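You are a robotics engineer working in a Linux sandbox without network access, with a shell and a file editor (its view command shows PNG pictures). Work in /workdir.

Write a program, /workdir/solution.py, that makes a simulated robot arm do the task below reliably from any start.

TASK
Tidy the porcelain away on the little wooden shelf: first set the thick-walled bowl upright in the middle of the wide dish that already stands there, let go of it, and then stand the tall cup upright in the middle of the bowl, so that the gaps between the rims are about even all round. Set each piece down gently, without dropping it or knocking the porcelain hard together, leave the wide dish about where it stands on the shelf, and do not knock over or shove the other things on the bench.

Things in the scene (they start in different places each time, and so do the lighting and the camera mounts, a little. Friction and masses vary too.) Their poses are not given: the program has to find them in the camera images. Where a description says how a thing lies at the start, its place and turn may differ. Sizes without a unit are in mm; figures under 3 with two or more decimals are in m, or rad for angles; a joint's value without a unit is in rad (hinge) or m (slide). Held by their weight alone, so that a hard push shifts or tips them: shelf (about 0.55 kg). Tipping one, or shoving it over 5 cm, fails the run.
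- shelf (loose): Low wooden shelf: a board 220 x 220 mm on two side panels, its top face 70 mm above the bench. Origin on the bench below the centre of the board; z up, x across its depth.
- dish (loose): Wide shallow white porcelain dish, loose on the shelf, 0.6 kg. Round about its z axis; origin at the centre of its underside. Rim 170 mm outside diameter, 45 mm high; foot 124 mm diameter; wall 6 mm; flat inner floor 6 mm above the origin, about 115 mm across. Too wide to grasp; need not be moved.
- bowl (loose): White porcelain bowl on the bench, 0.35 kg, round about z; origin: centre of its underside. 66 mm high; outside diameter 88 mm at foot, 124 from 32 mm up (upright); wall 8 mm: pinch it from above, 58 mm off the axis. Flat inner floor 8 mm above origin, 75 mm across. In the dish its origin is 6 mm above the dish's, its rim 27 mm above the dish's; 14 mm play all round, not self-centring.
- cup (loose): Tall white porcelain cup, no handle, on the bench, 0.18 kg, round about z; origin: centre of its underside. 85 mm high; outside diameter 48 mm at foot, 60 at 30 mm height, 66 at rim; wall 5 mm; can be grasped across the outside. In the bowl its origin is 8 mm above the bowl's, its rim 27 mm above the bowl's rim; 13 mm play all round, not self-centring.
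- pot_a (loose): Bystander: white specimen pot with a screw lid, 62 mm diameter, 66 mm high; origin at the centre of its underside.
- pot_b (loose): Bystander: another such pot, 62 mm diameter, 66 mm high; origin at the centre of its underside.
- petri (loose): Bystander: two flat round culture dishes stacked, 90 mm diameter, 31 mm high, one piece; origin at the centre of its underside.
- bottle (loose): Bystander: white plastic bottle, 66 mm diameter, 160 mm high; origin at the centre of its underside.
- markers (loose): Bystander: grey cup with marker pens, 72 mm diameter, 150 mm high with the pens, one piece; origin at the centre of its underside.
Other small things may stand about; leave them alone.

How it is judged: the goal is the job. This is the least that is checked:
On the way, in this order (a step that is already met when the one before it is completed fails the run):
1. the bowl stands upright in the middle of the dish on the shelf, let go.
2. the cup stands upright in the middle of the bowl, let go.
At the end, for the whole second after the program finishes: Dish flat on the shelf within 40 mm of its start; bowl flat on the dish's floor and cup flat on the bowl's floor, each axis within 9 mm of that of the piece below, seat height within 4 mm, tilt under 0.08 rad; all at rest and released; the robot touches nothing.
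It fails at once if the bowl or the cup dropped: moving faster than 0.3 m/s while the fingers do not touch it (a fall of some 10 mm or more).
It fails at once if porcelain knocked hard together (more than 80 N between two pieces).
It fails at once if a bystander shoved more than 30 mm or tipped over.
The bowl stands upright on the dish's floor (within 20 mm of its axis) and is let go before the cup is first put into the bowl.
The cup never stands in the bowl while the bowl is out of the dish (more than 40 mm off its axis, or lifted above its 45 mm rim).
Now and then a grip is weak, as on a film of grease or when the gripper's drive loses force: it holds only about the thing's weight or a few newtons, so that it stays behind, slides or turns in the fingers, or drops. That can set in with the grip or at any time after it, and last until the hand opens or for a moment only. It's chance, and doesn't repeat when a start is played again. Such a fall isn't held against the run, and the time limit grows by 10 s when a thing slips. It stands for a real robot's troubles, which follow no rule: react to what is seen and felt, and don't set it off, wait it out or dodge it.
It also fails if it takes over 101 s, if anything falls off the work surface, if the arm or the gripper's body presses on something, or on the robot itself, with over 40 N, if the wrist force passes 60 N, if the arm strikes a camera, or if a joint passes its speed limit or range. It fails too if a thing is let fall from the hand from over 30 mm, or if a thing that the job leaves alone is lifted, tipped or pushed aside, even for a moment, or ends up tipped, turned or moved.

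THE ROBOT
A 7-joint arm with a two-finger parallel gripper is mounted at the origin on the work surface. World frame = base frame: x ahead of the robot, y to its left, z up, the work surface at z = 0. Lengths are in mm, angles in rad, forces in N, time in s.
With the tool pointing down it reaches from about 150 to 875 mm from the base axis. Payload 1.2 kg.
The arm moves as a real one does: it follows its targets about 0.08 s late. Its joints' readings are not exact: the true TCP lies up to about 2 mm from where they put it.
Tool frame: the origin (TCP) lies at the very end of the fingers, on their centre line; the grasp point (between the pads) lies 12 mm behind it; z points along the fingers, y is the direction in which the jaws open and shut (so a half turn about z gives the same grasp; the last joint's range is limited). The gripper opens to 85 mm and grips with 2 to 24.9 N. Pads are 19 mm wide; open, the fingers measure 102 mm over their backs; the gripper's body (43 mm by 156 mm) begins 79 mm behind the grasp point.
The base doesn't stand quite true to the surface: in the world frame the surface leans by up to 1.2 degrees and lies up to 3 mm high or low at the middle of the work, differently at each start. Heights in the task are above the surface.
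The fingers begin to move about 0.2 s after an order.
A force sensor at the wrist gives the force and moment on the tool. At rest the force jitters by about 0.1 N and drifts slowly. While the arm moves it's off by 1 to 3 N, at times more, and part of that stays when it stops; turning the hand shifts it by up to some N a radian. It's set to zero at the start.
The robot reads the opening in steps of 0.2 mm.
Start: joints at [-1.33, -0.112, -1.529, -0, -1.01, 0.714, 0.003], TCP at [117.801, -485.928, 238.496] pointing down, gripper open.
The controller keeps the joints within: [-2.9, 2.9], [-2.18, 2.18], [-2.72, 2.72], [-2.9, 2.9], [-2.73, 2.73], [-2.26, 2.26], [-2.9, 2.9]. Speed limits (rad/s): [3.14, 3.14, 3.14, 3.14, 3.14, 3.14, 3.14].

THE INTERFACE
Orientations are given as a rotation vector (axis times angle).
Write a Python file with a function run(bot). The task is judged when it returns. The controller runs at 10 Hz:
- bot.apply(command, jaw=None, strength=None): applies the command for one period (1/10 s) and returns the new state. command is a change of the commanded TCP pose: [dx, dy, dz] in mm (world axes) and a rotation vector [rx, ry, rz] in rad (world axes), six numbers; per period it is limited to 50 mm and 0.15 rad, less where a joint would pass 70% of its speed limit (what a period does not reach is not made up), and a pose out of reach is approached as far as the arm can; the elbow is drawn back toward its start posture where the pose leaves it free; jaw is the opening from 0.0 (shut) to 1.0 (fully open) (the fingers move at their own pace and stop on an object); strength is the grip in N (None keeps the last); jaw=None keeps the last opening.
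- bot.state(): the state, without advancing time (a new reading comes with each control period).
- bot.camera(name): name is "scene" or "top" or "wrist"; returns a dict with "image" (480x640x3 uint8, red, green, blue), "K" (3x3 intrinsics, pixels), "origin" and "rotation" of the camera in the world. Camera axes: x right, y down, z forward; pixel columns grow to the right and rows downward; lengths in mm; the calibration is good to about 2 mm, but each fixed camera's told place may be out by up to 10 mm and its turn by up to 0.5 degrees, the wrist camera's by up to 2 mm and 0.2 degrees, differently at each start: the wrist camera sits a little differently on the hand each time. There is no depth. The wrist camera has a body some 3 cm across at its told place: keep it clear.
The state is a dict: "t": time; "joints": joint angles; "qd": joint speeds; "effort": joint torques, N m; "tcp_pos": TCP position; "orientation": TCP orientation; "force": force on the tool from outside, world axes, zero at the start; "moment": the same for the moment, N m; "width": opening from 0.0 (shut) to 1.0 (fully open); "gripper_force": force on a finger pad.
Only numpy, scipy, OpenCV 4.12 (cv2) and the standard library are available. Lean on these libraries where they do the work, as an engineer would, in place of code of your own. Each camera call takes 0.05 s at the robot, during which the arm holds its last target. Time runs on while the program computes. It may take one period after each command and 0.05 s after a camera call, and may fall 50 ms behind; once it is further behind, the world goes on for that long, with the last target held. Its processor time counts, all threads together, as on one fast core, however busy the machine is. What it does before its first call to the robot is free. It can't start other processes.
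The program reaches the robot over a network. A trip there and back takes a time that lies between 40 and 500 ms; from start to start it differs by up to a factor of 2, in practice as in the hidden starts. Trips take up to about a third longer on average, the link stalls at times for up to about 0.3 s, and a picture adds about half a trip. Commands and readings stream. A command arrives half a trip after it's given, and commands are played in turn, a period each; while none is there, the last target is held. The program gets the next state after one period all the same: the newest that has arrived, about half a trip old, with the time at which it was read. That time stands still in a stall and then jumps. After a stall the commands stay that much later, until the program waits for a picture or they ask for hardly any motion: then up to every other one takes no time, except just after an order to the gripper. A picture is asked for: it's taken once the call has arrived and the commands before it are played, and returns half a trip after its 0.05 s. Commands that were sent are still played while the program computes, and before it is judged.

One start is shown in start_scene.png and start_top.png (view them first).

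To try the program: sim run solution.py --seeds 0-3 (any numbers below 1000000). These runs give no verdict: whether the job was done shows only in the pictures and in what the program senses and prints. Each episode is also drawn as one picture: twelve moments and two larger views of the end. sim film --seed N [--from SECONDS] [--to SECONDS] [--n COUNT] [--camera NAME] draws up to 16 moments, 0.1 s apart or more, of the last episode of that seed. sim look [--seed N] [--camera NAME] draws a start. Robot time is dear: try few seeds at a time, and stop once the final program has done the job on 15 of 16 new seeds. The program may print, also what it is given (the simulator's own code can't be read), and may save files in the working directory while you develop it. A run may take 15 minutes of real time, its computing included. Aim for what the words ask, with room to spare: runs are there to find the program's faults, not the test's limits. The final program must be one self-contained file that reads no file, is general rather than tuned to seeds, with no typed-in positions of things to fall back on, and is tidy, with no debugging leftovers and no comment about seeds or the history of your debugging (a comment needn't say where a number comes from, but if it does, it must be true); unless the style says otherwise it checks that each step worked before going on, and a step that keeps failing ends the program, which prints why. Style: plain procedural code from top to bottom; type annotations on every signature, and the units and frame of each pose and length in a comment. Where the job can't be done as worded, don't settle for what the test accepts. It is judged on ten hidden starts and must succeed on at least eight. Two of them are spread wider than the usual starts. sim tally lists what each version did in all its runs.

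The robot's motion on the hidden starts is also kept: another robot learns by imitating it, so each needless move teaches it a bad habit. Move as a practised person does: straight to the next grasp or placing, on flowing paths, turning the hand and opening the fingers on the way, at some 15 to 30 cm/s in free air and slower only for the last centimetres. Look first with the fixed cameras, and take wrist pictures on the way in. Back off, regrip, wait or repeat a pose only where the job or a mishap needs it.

View /workdir/start_scene.png

View /workdir/start_top.png

```bash
cd /workdir; ls -la; sim --help; nproc; python3 -c "import cv2,scipy,numpy;print(cv2.__version__,scipy.__version__,numpy.__version__)"; python3 -c "import matplotlib"
```

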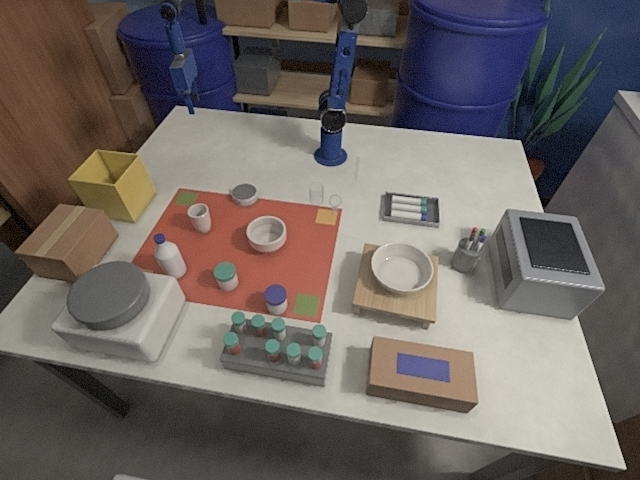

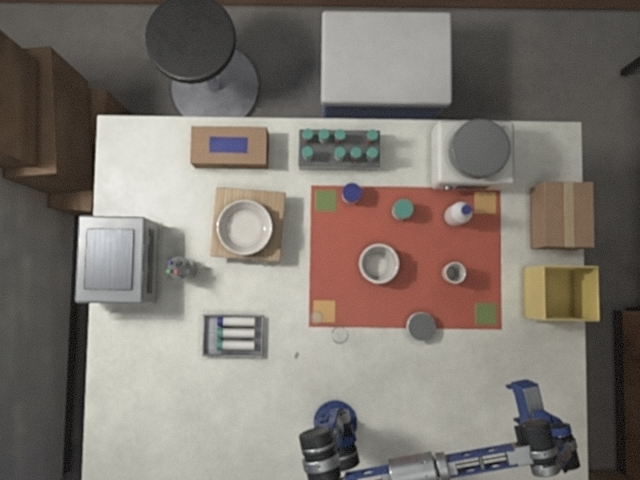

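```text
total 872
drwxr-xr-x  3 agent agent   4096 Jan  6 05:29 .
drwxr-xr-x 23 root  root    4096 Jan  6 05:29 ..
drwxr-xr-x  2 agent agent   4096 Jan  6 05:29 pics
-rw-r--r--  1 agent agent 463068 Jan  1  1970 start_scene.png
-rw-r--r--  1 agent agent 410666 Jan  1  1970 start_top.png
usage: sim [-h] {run,look,film,tally} ...

positional arguments:
  {run,look,film,tally}

options:
  -h, --help            show this help message and exit
4
4.12.0 1.16.1 2.3.5
Traceback (most recent call last):
  File "<string>", line 1, in <module>
    import matplotlib
ModuleNotFoundError: No module named 'matplotlib'
```

```bash
cd /workdir; for c in run look film tally; do sim $c --help; done; sim look --seed 1; sim look --seed 1 --camera wrist; ls pics
```

```text
usage: sim run [-h] [--seeds SEEDS] [--film] program

positional arguments:
  program

options:
  -h, --help     show this help message and exit
  --seeds SEEDS
  --film
usage: sim look [-h] [--seed SEED] [--camera CAMERA]

options:
  -h, --help       show this help message and exit
  --seed SEED
  --camera CAMERA
usage: sim film [-h] [--seed SEED] [--from START] [--to STOP] [--n N]
                [--camera CAMERA]

options:
  -h, --help       show this help message and exit
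  --seed SEED
  --from START
  --to STOP
  --n N
  --camera CAMERA
usage: sim tally [-h] [program]

positional arguments:
  program

options:
  -h, --help  show this help message and exit
picture: /workdir/pics/look_1.png
picture: /workdir/pics/look_2.png
look_1.png
look_2.png
```

```bash
cd /workdir; mkdir -p d; cat > cap.py <<'E'
import numpy as np, pickle, glob, time
def run(bot):
    s=bot.state()
    out={'s':s}
    for n in ('top','scene','wrist'):
        out[n]=bot.camera(n)
        print(n,bot.state()['t'])
    i=len(glob.glob('/workdir/d/cap*.pkl'))
    pickle.dump(out,open('/workdir/d/cap%03d_%d.pkl'%(i,int(abs(out['top']['origin'][0])*1000)),'wb'))
    np.set_printoptions(precision=3,suppress=True)
    if i==0:
        print(s)
        for n in ('top','scene','wrist'): print(n,{k:v for k,v in out[n].items() if k!='image'})
E
sim run cap.py --seeds 0-0; ls d
```

View /workdir/pics/look_1.png

View /workdir/pics/look_2.png

```text
seed 0: ran (2.52 s)
  peaks (forces smoothed over 0.04 s; joint_speed as a share of its limit): {'wrist_N': 0.1, 'joint_speed': 0.0}
  printed:
    top 0.2667
    scene 0.6667
    wrist 1.1083
    {'t': 0.0, 'joints': array([-1.327, -0.108, -1.534,  0.003, -1.016,  0.712,  0.003]), 'qd': array([-0.002,  0.002, -0.003,  0.001, -0.004, -0.003, -0.   ]), 'effort': array([ -0.046, -12.642,  15.278,  -0.267,   1.304,   0.001,   0.006]), 'tcp_pos': array([ 119.631, -482.278,  233.806]), 'orientation': array([-1.934, -2.466, -0.015]), 'force': array([0., 0., 0.]), 'moment': array([-0.004, -0.002, -0.006]), 'gripper_force': 0.0, 'width': 0.9995745686598914}
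    top {'K': array([[569.528,   0.   , 314.596],
           [  0.   , 569.528, 249.855],
           [  0.   ,   0.   ,   1.   ]]), 'origin': array([ 401.434,   25.497, 1834.047]), 'rotation': array([-2.164,  2.187, -0.076])}
    scene {'K': array([[362.029,   0.   , 318.016],
           [  0.   , 362.029, 240.9  ],
           [  0.   ,   0.   ,   1.   ]]), 'origin': array([1212.194,  168.878,  921.026]), 'rotation': array([-1.656, -2.007,  0.697])}
    wrist {'K': array([[347.825,   0.   , 323.561],
           [  0.   , 347.825, 244.263],
           [  0.   ,   0.   ,   1.   ]]), 'origin': array([ 135.922, -565.615,  384.632]), 'rotation': array([ 0.37 , -3.044, -0.49 ])}
1 run
cap000_401433.pkl
```

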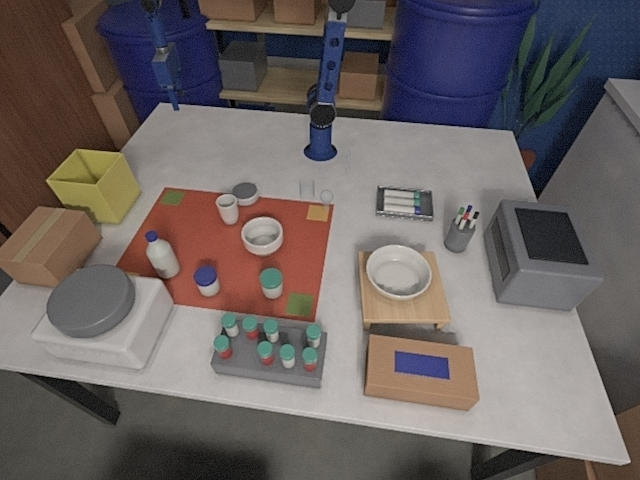

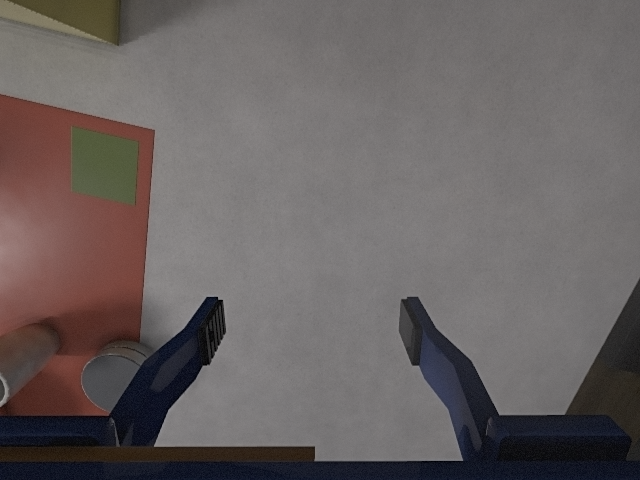

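```bash
cd /workdir; sed -i "s/for n in ('top','scene','wrist'):$/for n in ('top','scene'):/" cap.py; time sim run cap.py --seeds 1-23 | grep -E "seed|top|scene" | paste - - - ; ls d
cat > mont.py <<'E'
import pickle,glob,cv2,numpy as np
fs=sorted(glob.glob('d/cap*.pkl'))
for n,sl in (('top',np.s_[100:420,120:600]),('scene',np.s_[110:430,60:540])):
  for k in range(0,len(fs),12):
    ims=[pickle.load(open(f,'rb'))[n]['image'][sl] for f in fs[k:k+12]]
    while len(ims)<12: ims.append(ims[0]*0)
    cv2.imwrite(f'pics/m_{n}{k}.png',np.vstack([np.hstack(ims[i:i+4]) for i in (0,4,8)])[...,::-1])
E
python3 mont.py
```

```text
seed 1: ran (1.86 s)	    top 0.1917	    scene 0.4917
seed 2: ran (1.84 s)	    top 0.1917	    scene 0.45
seed 3: ran (2.07 s)	    top 0.2667	    scene 0.6667
seed 4: ran (2.02 s)	    top 0.2583	    scene 0.625
seed 5: ran (1.82 s)	    top 0.175	    scene 0.45
seed 6: ran (1.8 s)	    top 0.175	    scene 0.4333
seed 7: ran (1.82 s)	    top 0.1917	    scene 0.45
seed 8: ran (1.86 s)	    top 0.1917	    scene 0.4833
seed 9: ran (1.87 s)	    top 0.2083	    scene 0.4917
seed 10: ran (1.85 s)	    top 0.2083	    scene 0.475
seed 11: ran (2.06 s)	    top 0.2583	    scene 0.6417
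seed 12: ran (1.97 s)	    top 0.2333	    scene 0.55
seed 13: ran (1.8 s)	    top 0.1833	    scene 0.4417
seed 14: ran (1.82 s)	    top 0.2	    scene 0.4583
seed 15: ran (2.09 s)	    top 0.2917	    scene 0.6833
seed 16: ran (2.06 s)	    top 0.2583	    scene 0.65
seed 17: ran (2.05 s)	    top 0.275	    scene 0.625
seed 18: ran (1.85 s)	    top 0.2	    scene 0.475
seed 19: ran (1.98 s)	    top 0.3	    scene 0.5917
seed 20: ran (1.87 s)	    top 0.2083	    scene 0.4833
seed 21: ran (2.02 s)	    top 0.2583	    scene 0.6083
seed 22: ran (2.02 s)	    top 0.25	    scene 0.6083
seed 23: ran (1.94 s)	    top 0.2333	    scene 0.5583
cap000_401433.pkl
cap001_409001.pkl
cap002_386739.pkl
cap003_368976.pkl
cap004_401997.pkl
cap005_391054.pkl
cap006_356952.pkl
cap007_442096.pkl
cap008_425156.pkl
cap009_418285.pkl
cap010_370744.pkl
cap011_442844.pkl
cap012_373689.pkl
cap013_436272.pkl
cap014_393928.pkl
cap015_383390.pkl
cap016_394072.pkl
cap017_407982.pkl
cap018_371401.pkl
cap019_395012.pkl
cap020_390803.pkl
cap021_445005.pkl
cap022_397079.pkl
cap023_389510.pkl

real	0m17.940s
user	0m0.018s
sys	0m0.009s
```

View /workdir/pics/m_top0.png

View /workdir/pics/m_top12.png

View /workdir/pics/m_scene0.png

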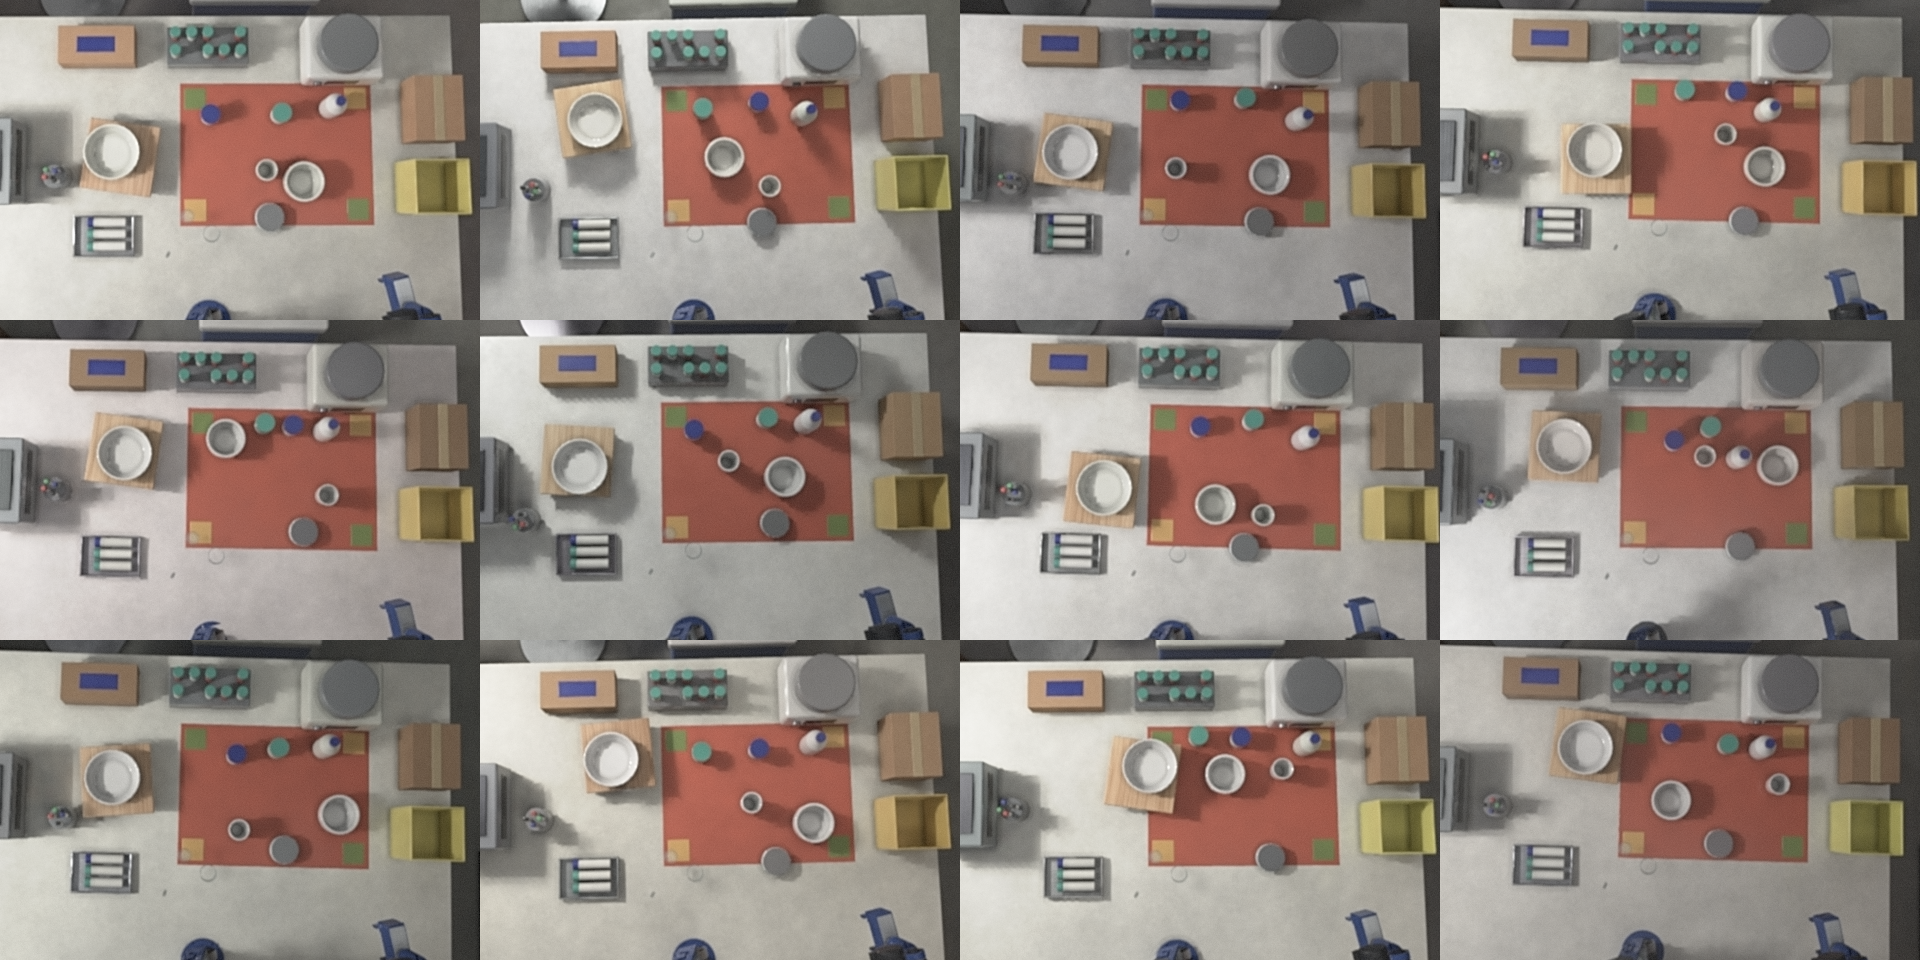

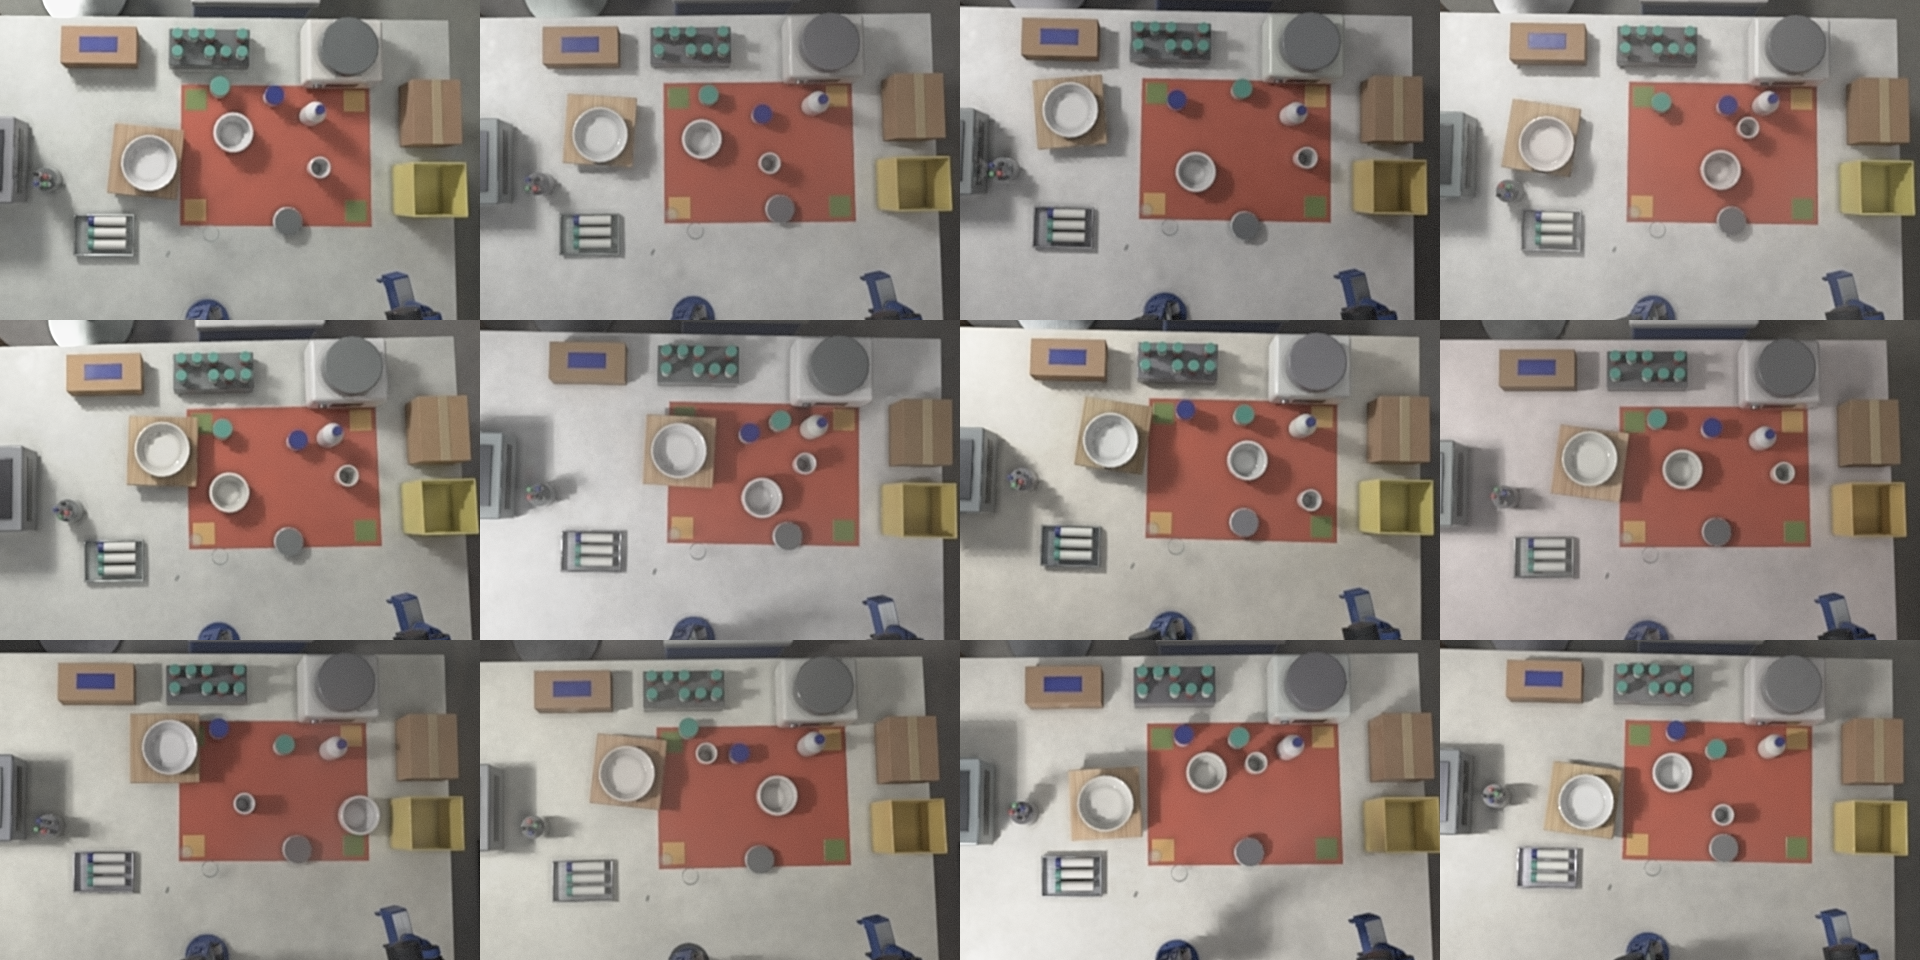

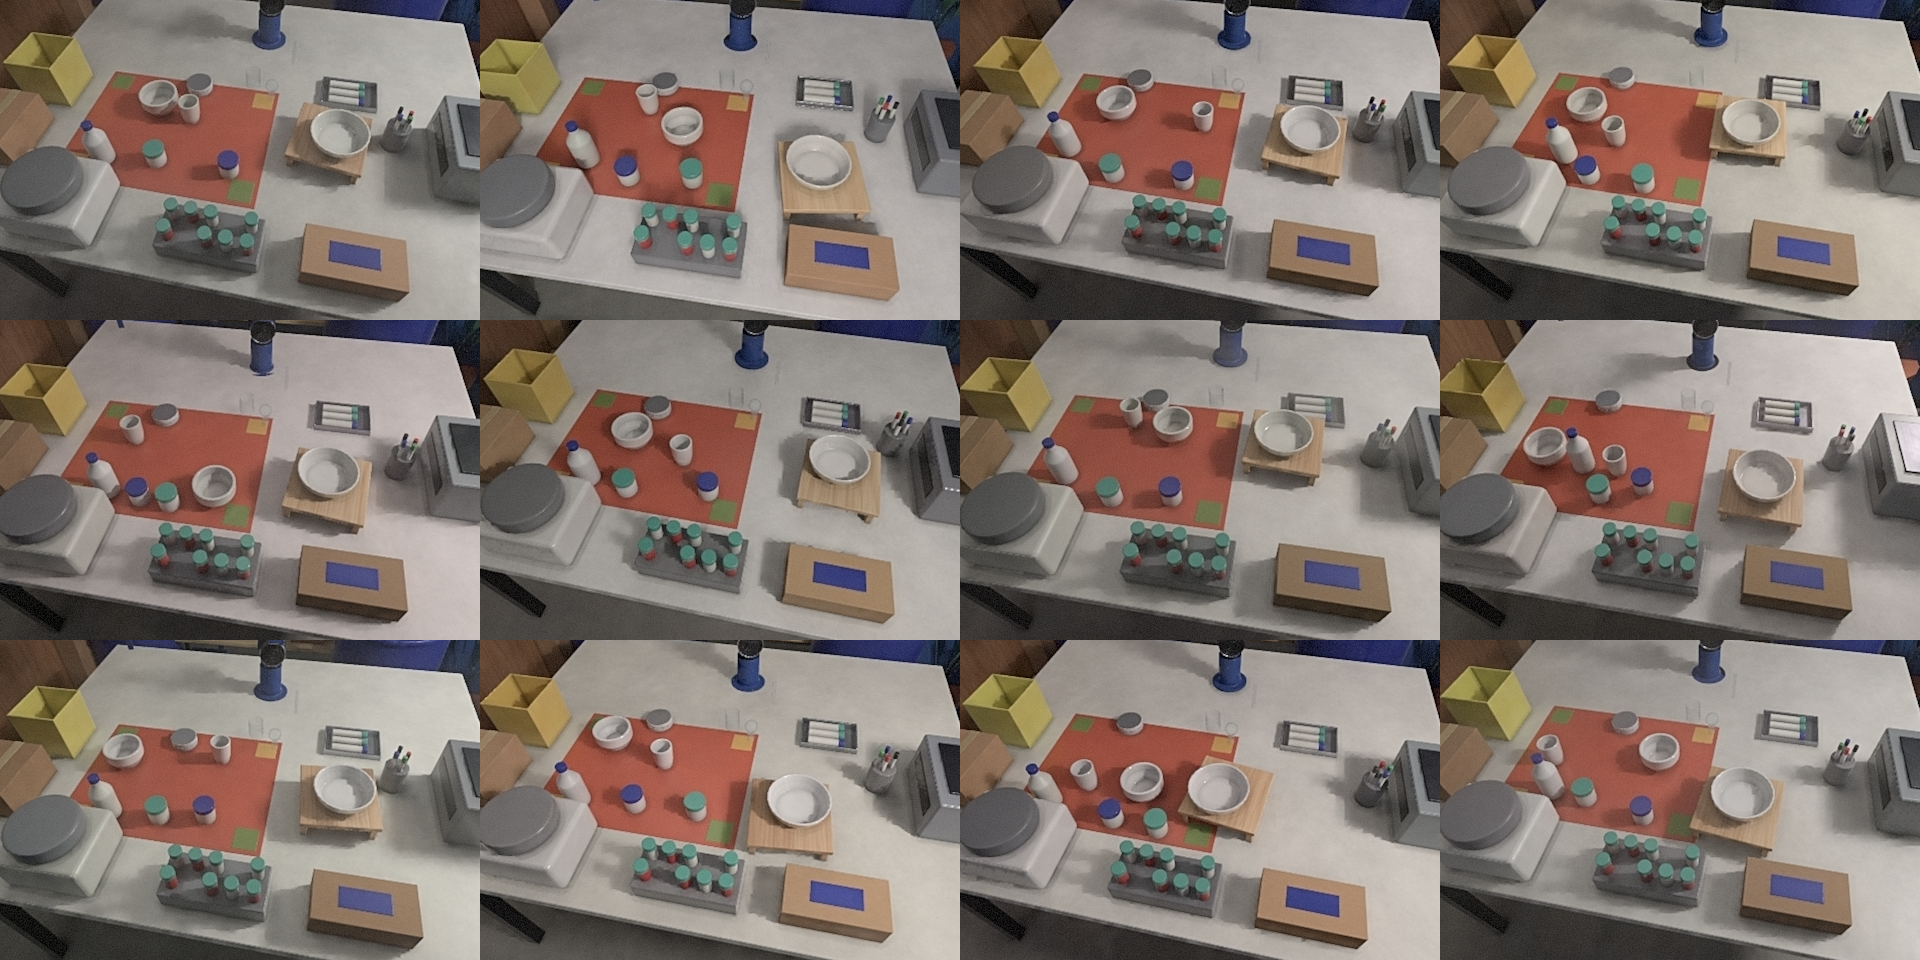

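```bash
cd /workdir; cat > z.py <<'E'
import pickle,glob,cv2,numpy as np
from scipy.spatial.transform import Rotation as R
fs=sorted(glob.glob('d/cap*.pkl'))
ims=[cv2.resize(pickle.load(open(fs[i],'rb'))['top']['image'][150:350,190:560],None,fx=2.6,fy=2.6,interpolation=cv2.INTER_CUBIC) for i in (7,20,22,1)]
cv2.imwrite('pics/z.png',np.vstack([np.hstack(ims[:2]),np.hstack(ims[2:])])[...,::-1])
d=pickle.load(open(fs[0],'rb'));s=d['s'];w=d['wrist']
T=R.from_rotvec(s['orientation']);print(T.as_matrix(),T.inv().apply(w['origin']-s['tcp_pos']),(T.inv()*R.from_rotvec(w['rotation'])).as_matrix())
for f in fs[:8]:
    d=pickle.load(open(f,'rb'));print(d['s']['tcp_pos'],d['s']['orientation'],d['top']['K'][0],d['scene']['origin'])
E
python3 z.py
```

View /workdir/pics/z.png

```text
[[-2.38577523e-01  9.71123447e-01 -1.25257330e-04]
 [ 9.71050540e-01  2.38561189e-01  1.22232344e-02]
 [ 1.19001511e-02  2.79455779e-03 -9.99925286e-01]] [ -83.01617532   -3.63907263 -151.83535058] [[-6.97298431e-04  9.53314748e-01  3.01977655e-01]
 [-9.99999369e-01 -3.98742197e-04 -1.05031339e-03]
 [-8.80868010e-04 -3.01978197e-01  9.53314425e-01]]
[ 119.63094545 -482.27801178  233.80621969] [-1.93368189 -2.46623311 -0.01495213] [569.52830589   0.         314.59570761] [1212.19399007  168.87756512  921.02635686]
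[ 115.69444189 -483.47041652  233.80100252] [-1.94019456 -2.45968516 -0.01090288] [569.52830589   0.         314.59570761] [1230.77613562  159.82995608  863.36344941]
[ 119.53331195 -481.60445301  233.81274402] [-1.93231802 -2.46515046 -0.01728155] [569.52830589   0.         314.59570761] [1226.7175759   176.00220597  902.67878805]
[ 120.18607291 -483.80775688  236.15478685] [-1.93505382 -2.47041097 -0.0107111 ] [569.52830589   0.         314.59570761] [1212.4218858   168.74810354  912.6036683 ]
[ 116.72020331 -483.11141049  233.80439727] [-1.94131057 -2.46060186 -0.01452231] [569.52830589   0.         314.59570761] [1238.15365896  201.01824423  897.93820809]
[ 119.59895804 -482.40397445  236.17006819] [-1.93389048 -2.46602814 -0.01496713] [569.52830589   0.         314.59570761] [1220.43943901  153.94913998  902.18581988]
[ 118.83335717 -483.35094608  236.16354027] [-1.93362377 -2.46660848 -0.00933099] [569.52830589   0.         314.59570761] [1196.78478885  150.93993382  885.04725031]
[ 115.66999783 -483.43674533  233.81074993] [-1.94079158 -2.45911582 -0.01097815] [569.52830589   0.         314.59570761] [1227.38913661  173.54163538  902.2602773 ]
```

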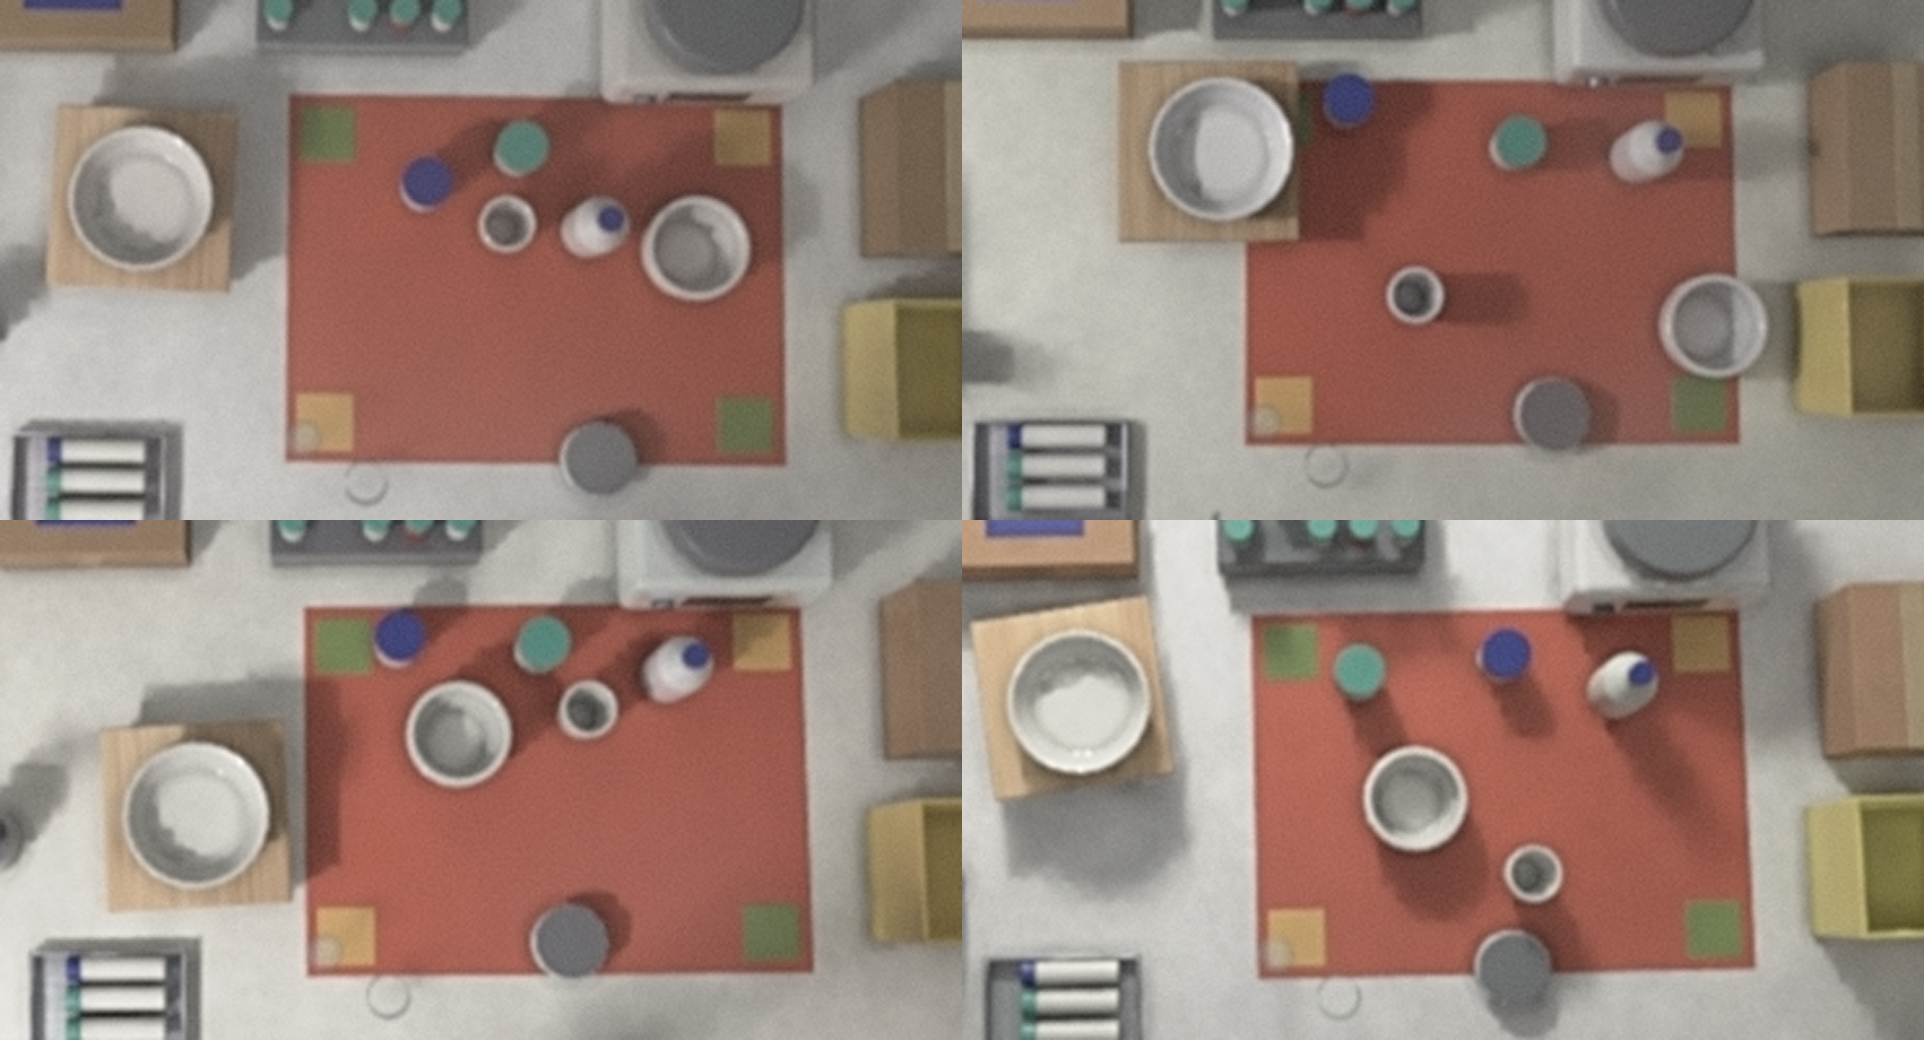

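```bash
cd /workdir; cat > vis.py <<'E'
import cv2, numpy as np
from scipy.spatial.transform import Rotation
from scipy.optimize import least_squares
from typing import NamedTuple
class Piece(NamedTuple):
    name:str; radius:float; wall:float; height:float
DISH=Piece('dish',85,6,45);BOWL=Piece('bowl',62,8,66);CUP=Piece('cup',33,5,85)
CELL=3.0
GRID_X=np.arange(60,961,CELL);GRID_Y=np.arange(-690,691,CELL)
def project(view,pts):
    c=(pts-view['origin'])@Rotation.from_rotvec(view['rotation']).as_matrix()
    p=c@np.asarray(view['K']).T
    return p[...,:2]/p[...,2:]
def plan_view(view,image,z):
    corners=np.float32([[0,0],[300,0],[300,300],[0,300]])
    world=np.c_[GRID_X[0]+CELL*corners[:,1],GRID_Y[0]+CELL*corners[:,0],np.full(4,z)]
    H=cv2.getPerspectiveTransform(corners,np.float32(project(view,world)))
    return cv2.warpPerspective(image,H,(len(GRID_Y),len(GRID_X)),flags=cv2.INTER_LINEAR|cv2.WARP_INVERSE_MAP)
def whiteness(view):
    r,g,b=cv2.split(view['image'])
    return np.log(cv2.min(cv2.min(r,g),b).astype(np.float32)+20)
def ring_map(view,piece,z):
    w=plan_view(view,whiteness(view),z)
    mid=(piece.radius-piece.wall/2)/CELL; gap=(piece.wall/2+5)/CELL
    def sh(a,dx,dy): return cv2.warpAffine(a,np.float32([[1,0,dx],[0,1,dy]]),a.shape[::-1],flags=cv2.INTER_LINEAR|cv2.WARP_INVERSE_MAP,borderMode=cv2.BORDER_REPLICATE)
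    tot=np.zeros_like(w)
    for a in np.arange(12)*np.pi/12:
        c,s=np.cos(a),np.sin(a)
        ridge=np.clip((w-np.maximum(sh(w,gap*c,gap*s),sh(w,-gap*c,-gap*s)))/0.08,-1,1)
        tot+=sh(ridge,mid*c,mid*s)+sh(ridge,-mid*c,-mid*s)
    return tot/24
E
cat > t1.py <<'E'
from vis import *
import pickle,glob,time
for f in sorted(glob.glob('d/cap*.pkl')):
    d=pickle.load(open(f,'rb'));o=f[5:8]
    t=time.process_time()
    for p,z in ((DISH,115),(BOWL,66),(CUP,85)):
        a=ring_map(d['top'],p,z);b=ring_map(d['scene'],p,z)
        bd=cv2.dilate(b,np.ones((25,25)))
        for m in (a+0.5*bd,):
            m=m.copy();i,j=np.unravel_index(m.argmax(),m.shape);v=m[i,j]
            m[max(i-10,0):i+10,max(j-10,0):j+10]=-1
            a2=a.copy();a2[max(i-10,0):i+10,max(j-10,0):j+10]=-1
            s=b[i-12:i+13,j-12:j+13];k=np.unravel_index(s.argmax(),s.shape)
            o+=f' | {p.name} {GRID_X[i]:.0f},{GRID_Y[j]:.0f} top {a[i,j]:.2f}/{a2.max():.2f} sc {bd[i,j]:.2f} ({k[0]*3-36},{k[1]*3-36}) {v:.2f}/{m.max():.2f}'
    print(o,round(time.process_time()-t,2))
E
python3 t1.py
```

```text
000 | dish 537,300 top 0.59/0.06 sc 0.69 (-27,0) 0.94/0.16 | bowl 441,-291 top 0.85/0.10 sc 0.80 (-15,-6) 1.25/0.27 | cup 477,-177 top 0.92/0.38 sc 0.73 (-18,-3) 1.28/0.50 0.19
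001 | dish 633,312 top 0.29/0.02 sc 0.26 (18,-21) 0.42/0.06 | bowl 510,-87 top 0.67/0.12 sc 0.71 (24,-15) 1.03/0.24 | cup 417,-225 top 0.93/0.22 sc 0.64 (21,-12) 1.25/0.37 0.19
002 | dish 537,309 top 0.50/0.05 sc 0.27 (-15,3) 0.63/0.04 | bowl 477,-315 top 0.89/0.06 sc 0.26 (0,15) 1.02/0.08 | cup 492,-18 top 0.93/0.31 sc 0.66 (-3,9) 1.26/0.35 0.18
003 | dish 516,189 top 0.41/0.07 sc 0.04 (3,9) 0.44/0.06 | bowl 477,-345 top 0.92/0.12 sc 0.41 (12,15) 1.12/0.16 | cup 576,-219 top 0.94/0.36 sc 0.64 (6,15) 1.27/0.37 0.19
004 | dish 588,285 top 0.35/0.13 sc 0.42 (-6,0) 0.56/0.13 | bowl 642,-30 top 0.74/0.08 sc 0.87 (0,-3) 1.17/0.16 | cup 465,-348 top 0.97/0.25 sc 0.63 (-3,-9) 1.28/0.31 0.18
005 | dish 546,339 top 0.38/0.14 sc 0.43 (-6,-6) 0.60/0.13 | bowl 504,-297 top 0.72/0.06 sc 0.59 (12,-3) 1.01/0.23 | cup 555,-120 top 0.93/0.29 sc 0.65 (6,-6) 1.25/0.42 0.19
006 | dish 477,219 top 0.47/0.07 sc 0.43 (-15,9) 0.69/0.07 | bowl 438,-123 top 0.82/0.05 sc 0.82 (-9,9) 1.23/0.25 | cup 408,-270 top 0.92/0.37 sc 0.39 (-6,12) 1.11/0.40 0.18
007 | dish 612,255 top 0.34/0.08 sc 0.38 (3,6) 0.53/0.08 | bowl 564,-411 top 0.87/0.07 sc 0.80 (9,6) 1.27/0.24 | cup 591,-180 top 0.87/0.25 sc 0.95 (6,6) 1.34/0.43 0.18
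008 | dish 570,291 top 0.33/0.06 sc 0.03 (9,6) 0.35/0.06 | bowl 471,-420 top 0.91/0.08 sc 0.55 (12,6) 1.19/0.12 | cup 417,-105 top 0.92/0.39 sc 0.51 (12,6) 1.18/0.47 0.19
009 | dish 651,249 top 0.22/0.07 sc 0.30 (-12,3) 0.37/0.07 | bowl 438,-381 top 0.89/0.08 sc 0.64 (-12,3) 1.21/0.14 | cup 507,-186 top 0.94/0.20 sc 0.58 (-12,6) 1.23/0.35 0.18
010 | dish 600,84 top 0.23/0.05 sc 0.30 (12,-6) 0.38/0.05 | bowl 579,-156 top 0.81/0.08 sc 0.78 (12,-6) 1.21/0.21 | cup 591,-333 top 0.90/0.22 sc 0.63 (12,-6) 1.22/0.36 0.19
011 | dish 645,204 top 0.34/0.06 sc 0.45 (0,3) 0.56/0.06 | bowl 489,-69 top 0.68/0.09 sc 0.66 (3,6) 1.01/0.19 | cup 546,-402 top 0.80/0.33 sc 0.50 (9,6) 1.05/0.39 0.19
012 | dish 501,195 top 0.28/0.07 sc -0.07 (9,-12) 0.25/0.05 | bowl 600,-66 top 0.77/0.09 sc 0.64 (6,-6) 1.09/0.19 | cup 489,-333 top 0.93/0.22 sc 0.46 (6,-6) 1.16/0.34 0.18
013 | dish 597,291 top 0.39/0.08 sc 0.20 (-15,-6) 0.49/0.08 | bowl 582,-24 top 0.93/0.08 sc 0.86 (-12,-3) 1.36/0.30 | cup 501,-234 top 0.92/0.19 sc 0.46 (-12,0) 1.14/0.40 0.19
014 | dish 633,315 top 0.36/0.08 sc 0.12 (3,-3) 0.42/0.07 | bowl 453,-78 top 0.72/0.06 sc 0.50 (6,0) 0.97/0.14 | cup 504,-420 top 0.96/0.25 sc 0.36 (6,3) 1.14/0.39 0.19
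015 | dish 540,345 top 0.48/0.09 sc 0.15 (3,-6) 0.56/0.07 | bowl 468,-198 top 0.71/0.07 sc 0.46 (12,3) 0.94/0.11 | cup 600,-279 top 0.91/0.18 sc 0.54 (12,3) 1.18/0.30 0.19
016 | dish 612,156 top 0.39/0.05 sc 0.16 (15,18) 0.47/0.06 | bowl 474,-51 top 0.75/0.12 sc 0.55 (15,21) 1.03/0.19 | cup 516,-420 top 0.92/0.22 sc 0.37 (15,27) 1.11/0.46 0.18
017 | dish 576,69 top 0.27/0.04 sc 0.28 (18,-12) 0.41/0.05 | bowl 435,-192 top 0.70/0.09 sc 0.61 (27,-12) 1.00/0.27 | cup 543,-321 top 0.88/0.29 sc 0.60 (27,-9) 1.18/0.38 0.18
018 | dish 606,210 top 0.30/0.06 sc 0.06 (3,0) 0.33/0.05 | bowl 558,-219 top 0.79/0.06 sc 0.53 (6,3) 1.05/0.10 | cup 435,-411 top 0.83/0.37 sc 0.13 (12,6) 0.89/0.43 0.18
019 | dish 585,192 top 0.28/0.07 sc 0.29 (-18,-9) 0.43/0.14 | bowl 555,-96 top 0.55/0.12 sc 0.67 (-12,-9) 0.89/0.17 | cup 546,-408 top 0.77/0.24 sc 0.53 (-12,-9) 1.03/0.35 0.18
020 | dish 654,108 top 0.32/0.12 sc 0.19 (0,9) 0.42/0.11 | bowl 444,-498 top 0.92/0.07 sc 0.51 (-3,12) 1.17/0.10 | cup 480,-126 top 0.96/0.37 sc 0.65 (3,12) 1.29/0.38 0.18
021 | dish 612,198 top 0.40/0.06 sc 0.41 (-18,-15) 0.60/0.07 | bowl 537,-273 top 0.91/0.06 sc 0.81 (-15,-15) 1.31/0.31 | cup 672,-51 top 0.91/0.21 sc 0.88 (-12,-15) 1.35/0.38 0.18
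022 | dish 492,216 top 0.39/0.06 sc 0.36 (-6,6) 0.57/0.06 | bowl 588,-96 top 0.86/0.06 sc 0.94 (-3,9) 1.33/0.34 | cup 612,-249 top 0.91/0.49 sc 0.95 (-3,9) 1.38/0.52 0.18
023 | dish 480,201 top 0.30/0.06 sc 0.18 (-3,9) 0.39/0.08 | bowl 582,-69 top 0.78/0.08 sc 0.77 (-6,12) 1.16/0.23 | cup 447,-228 top 0.91/0.36 sc 0.68 (-6,12) 1.25/0.38 0.18
```

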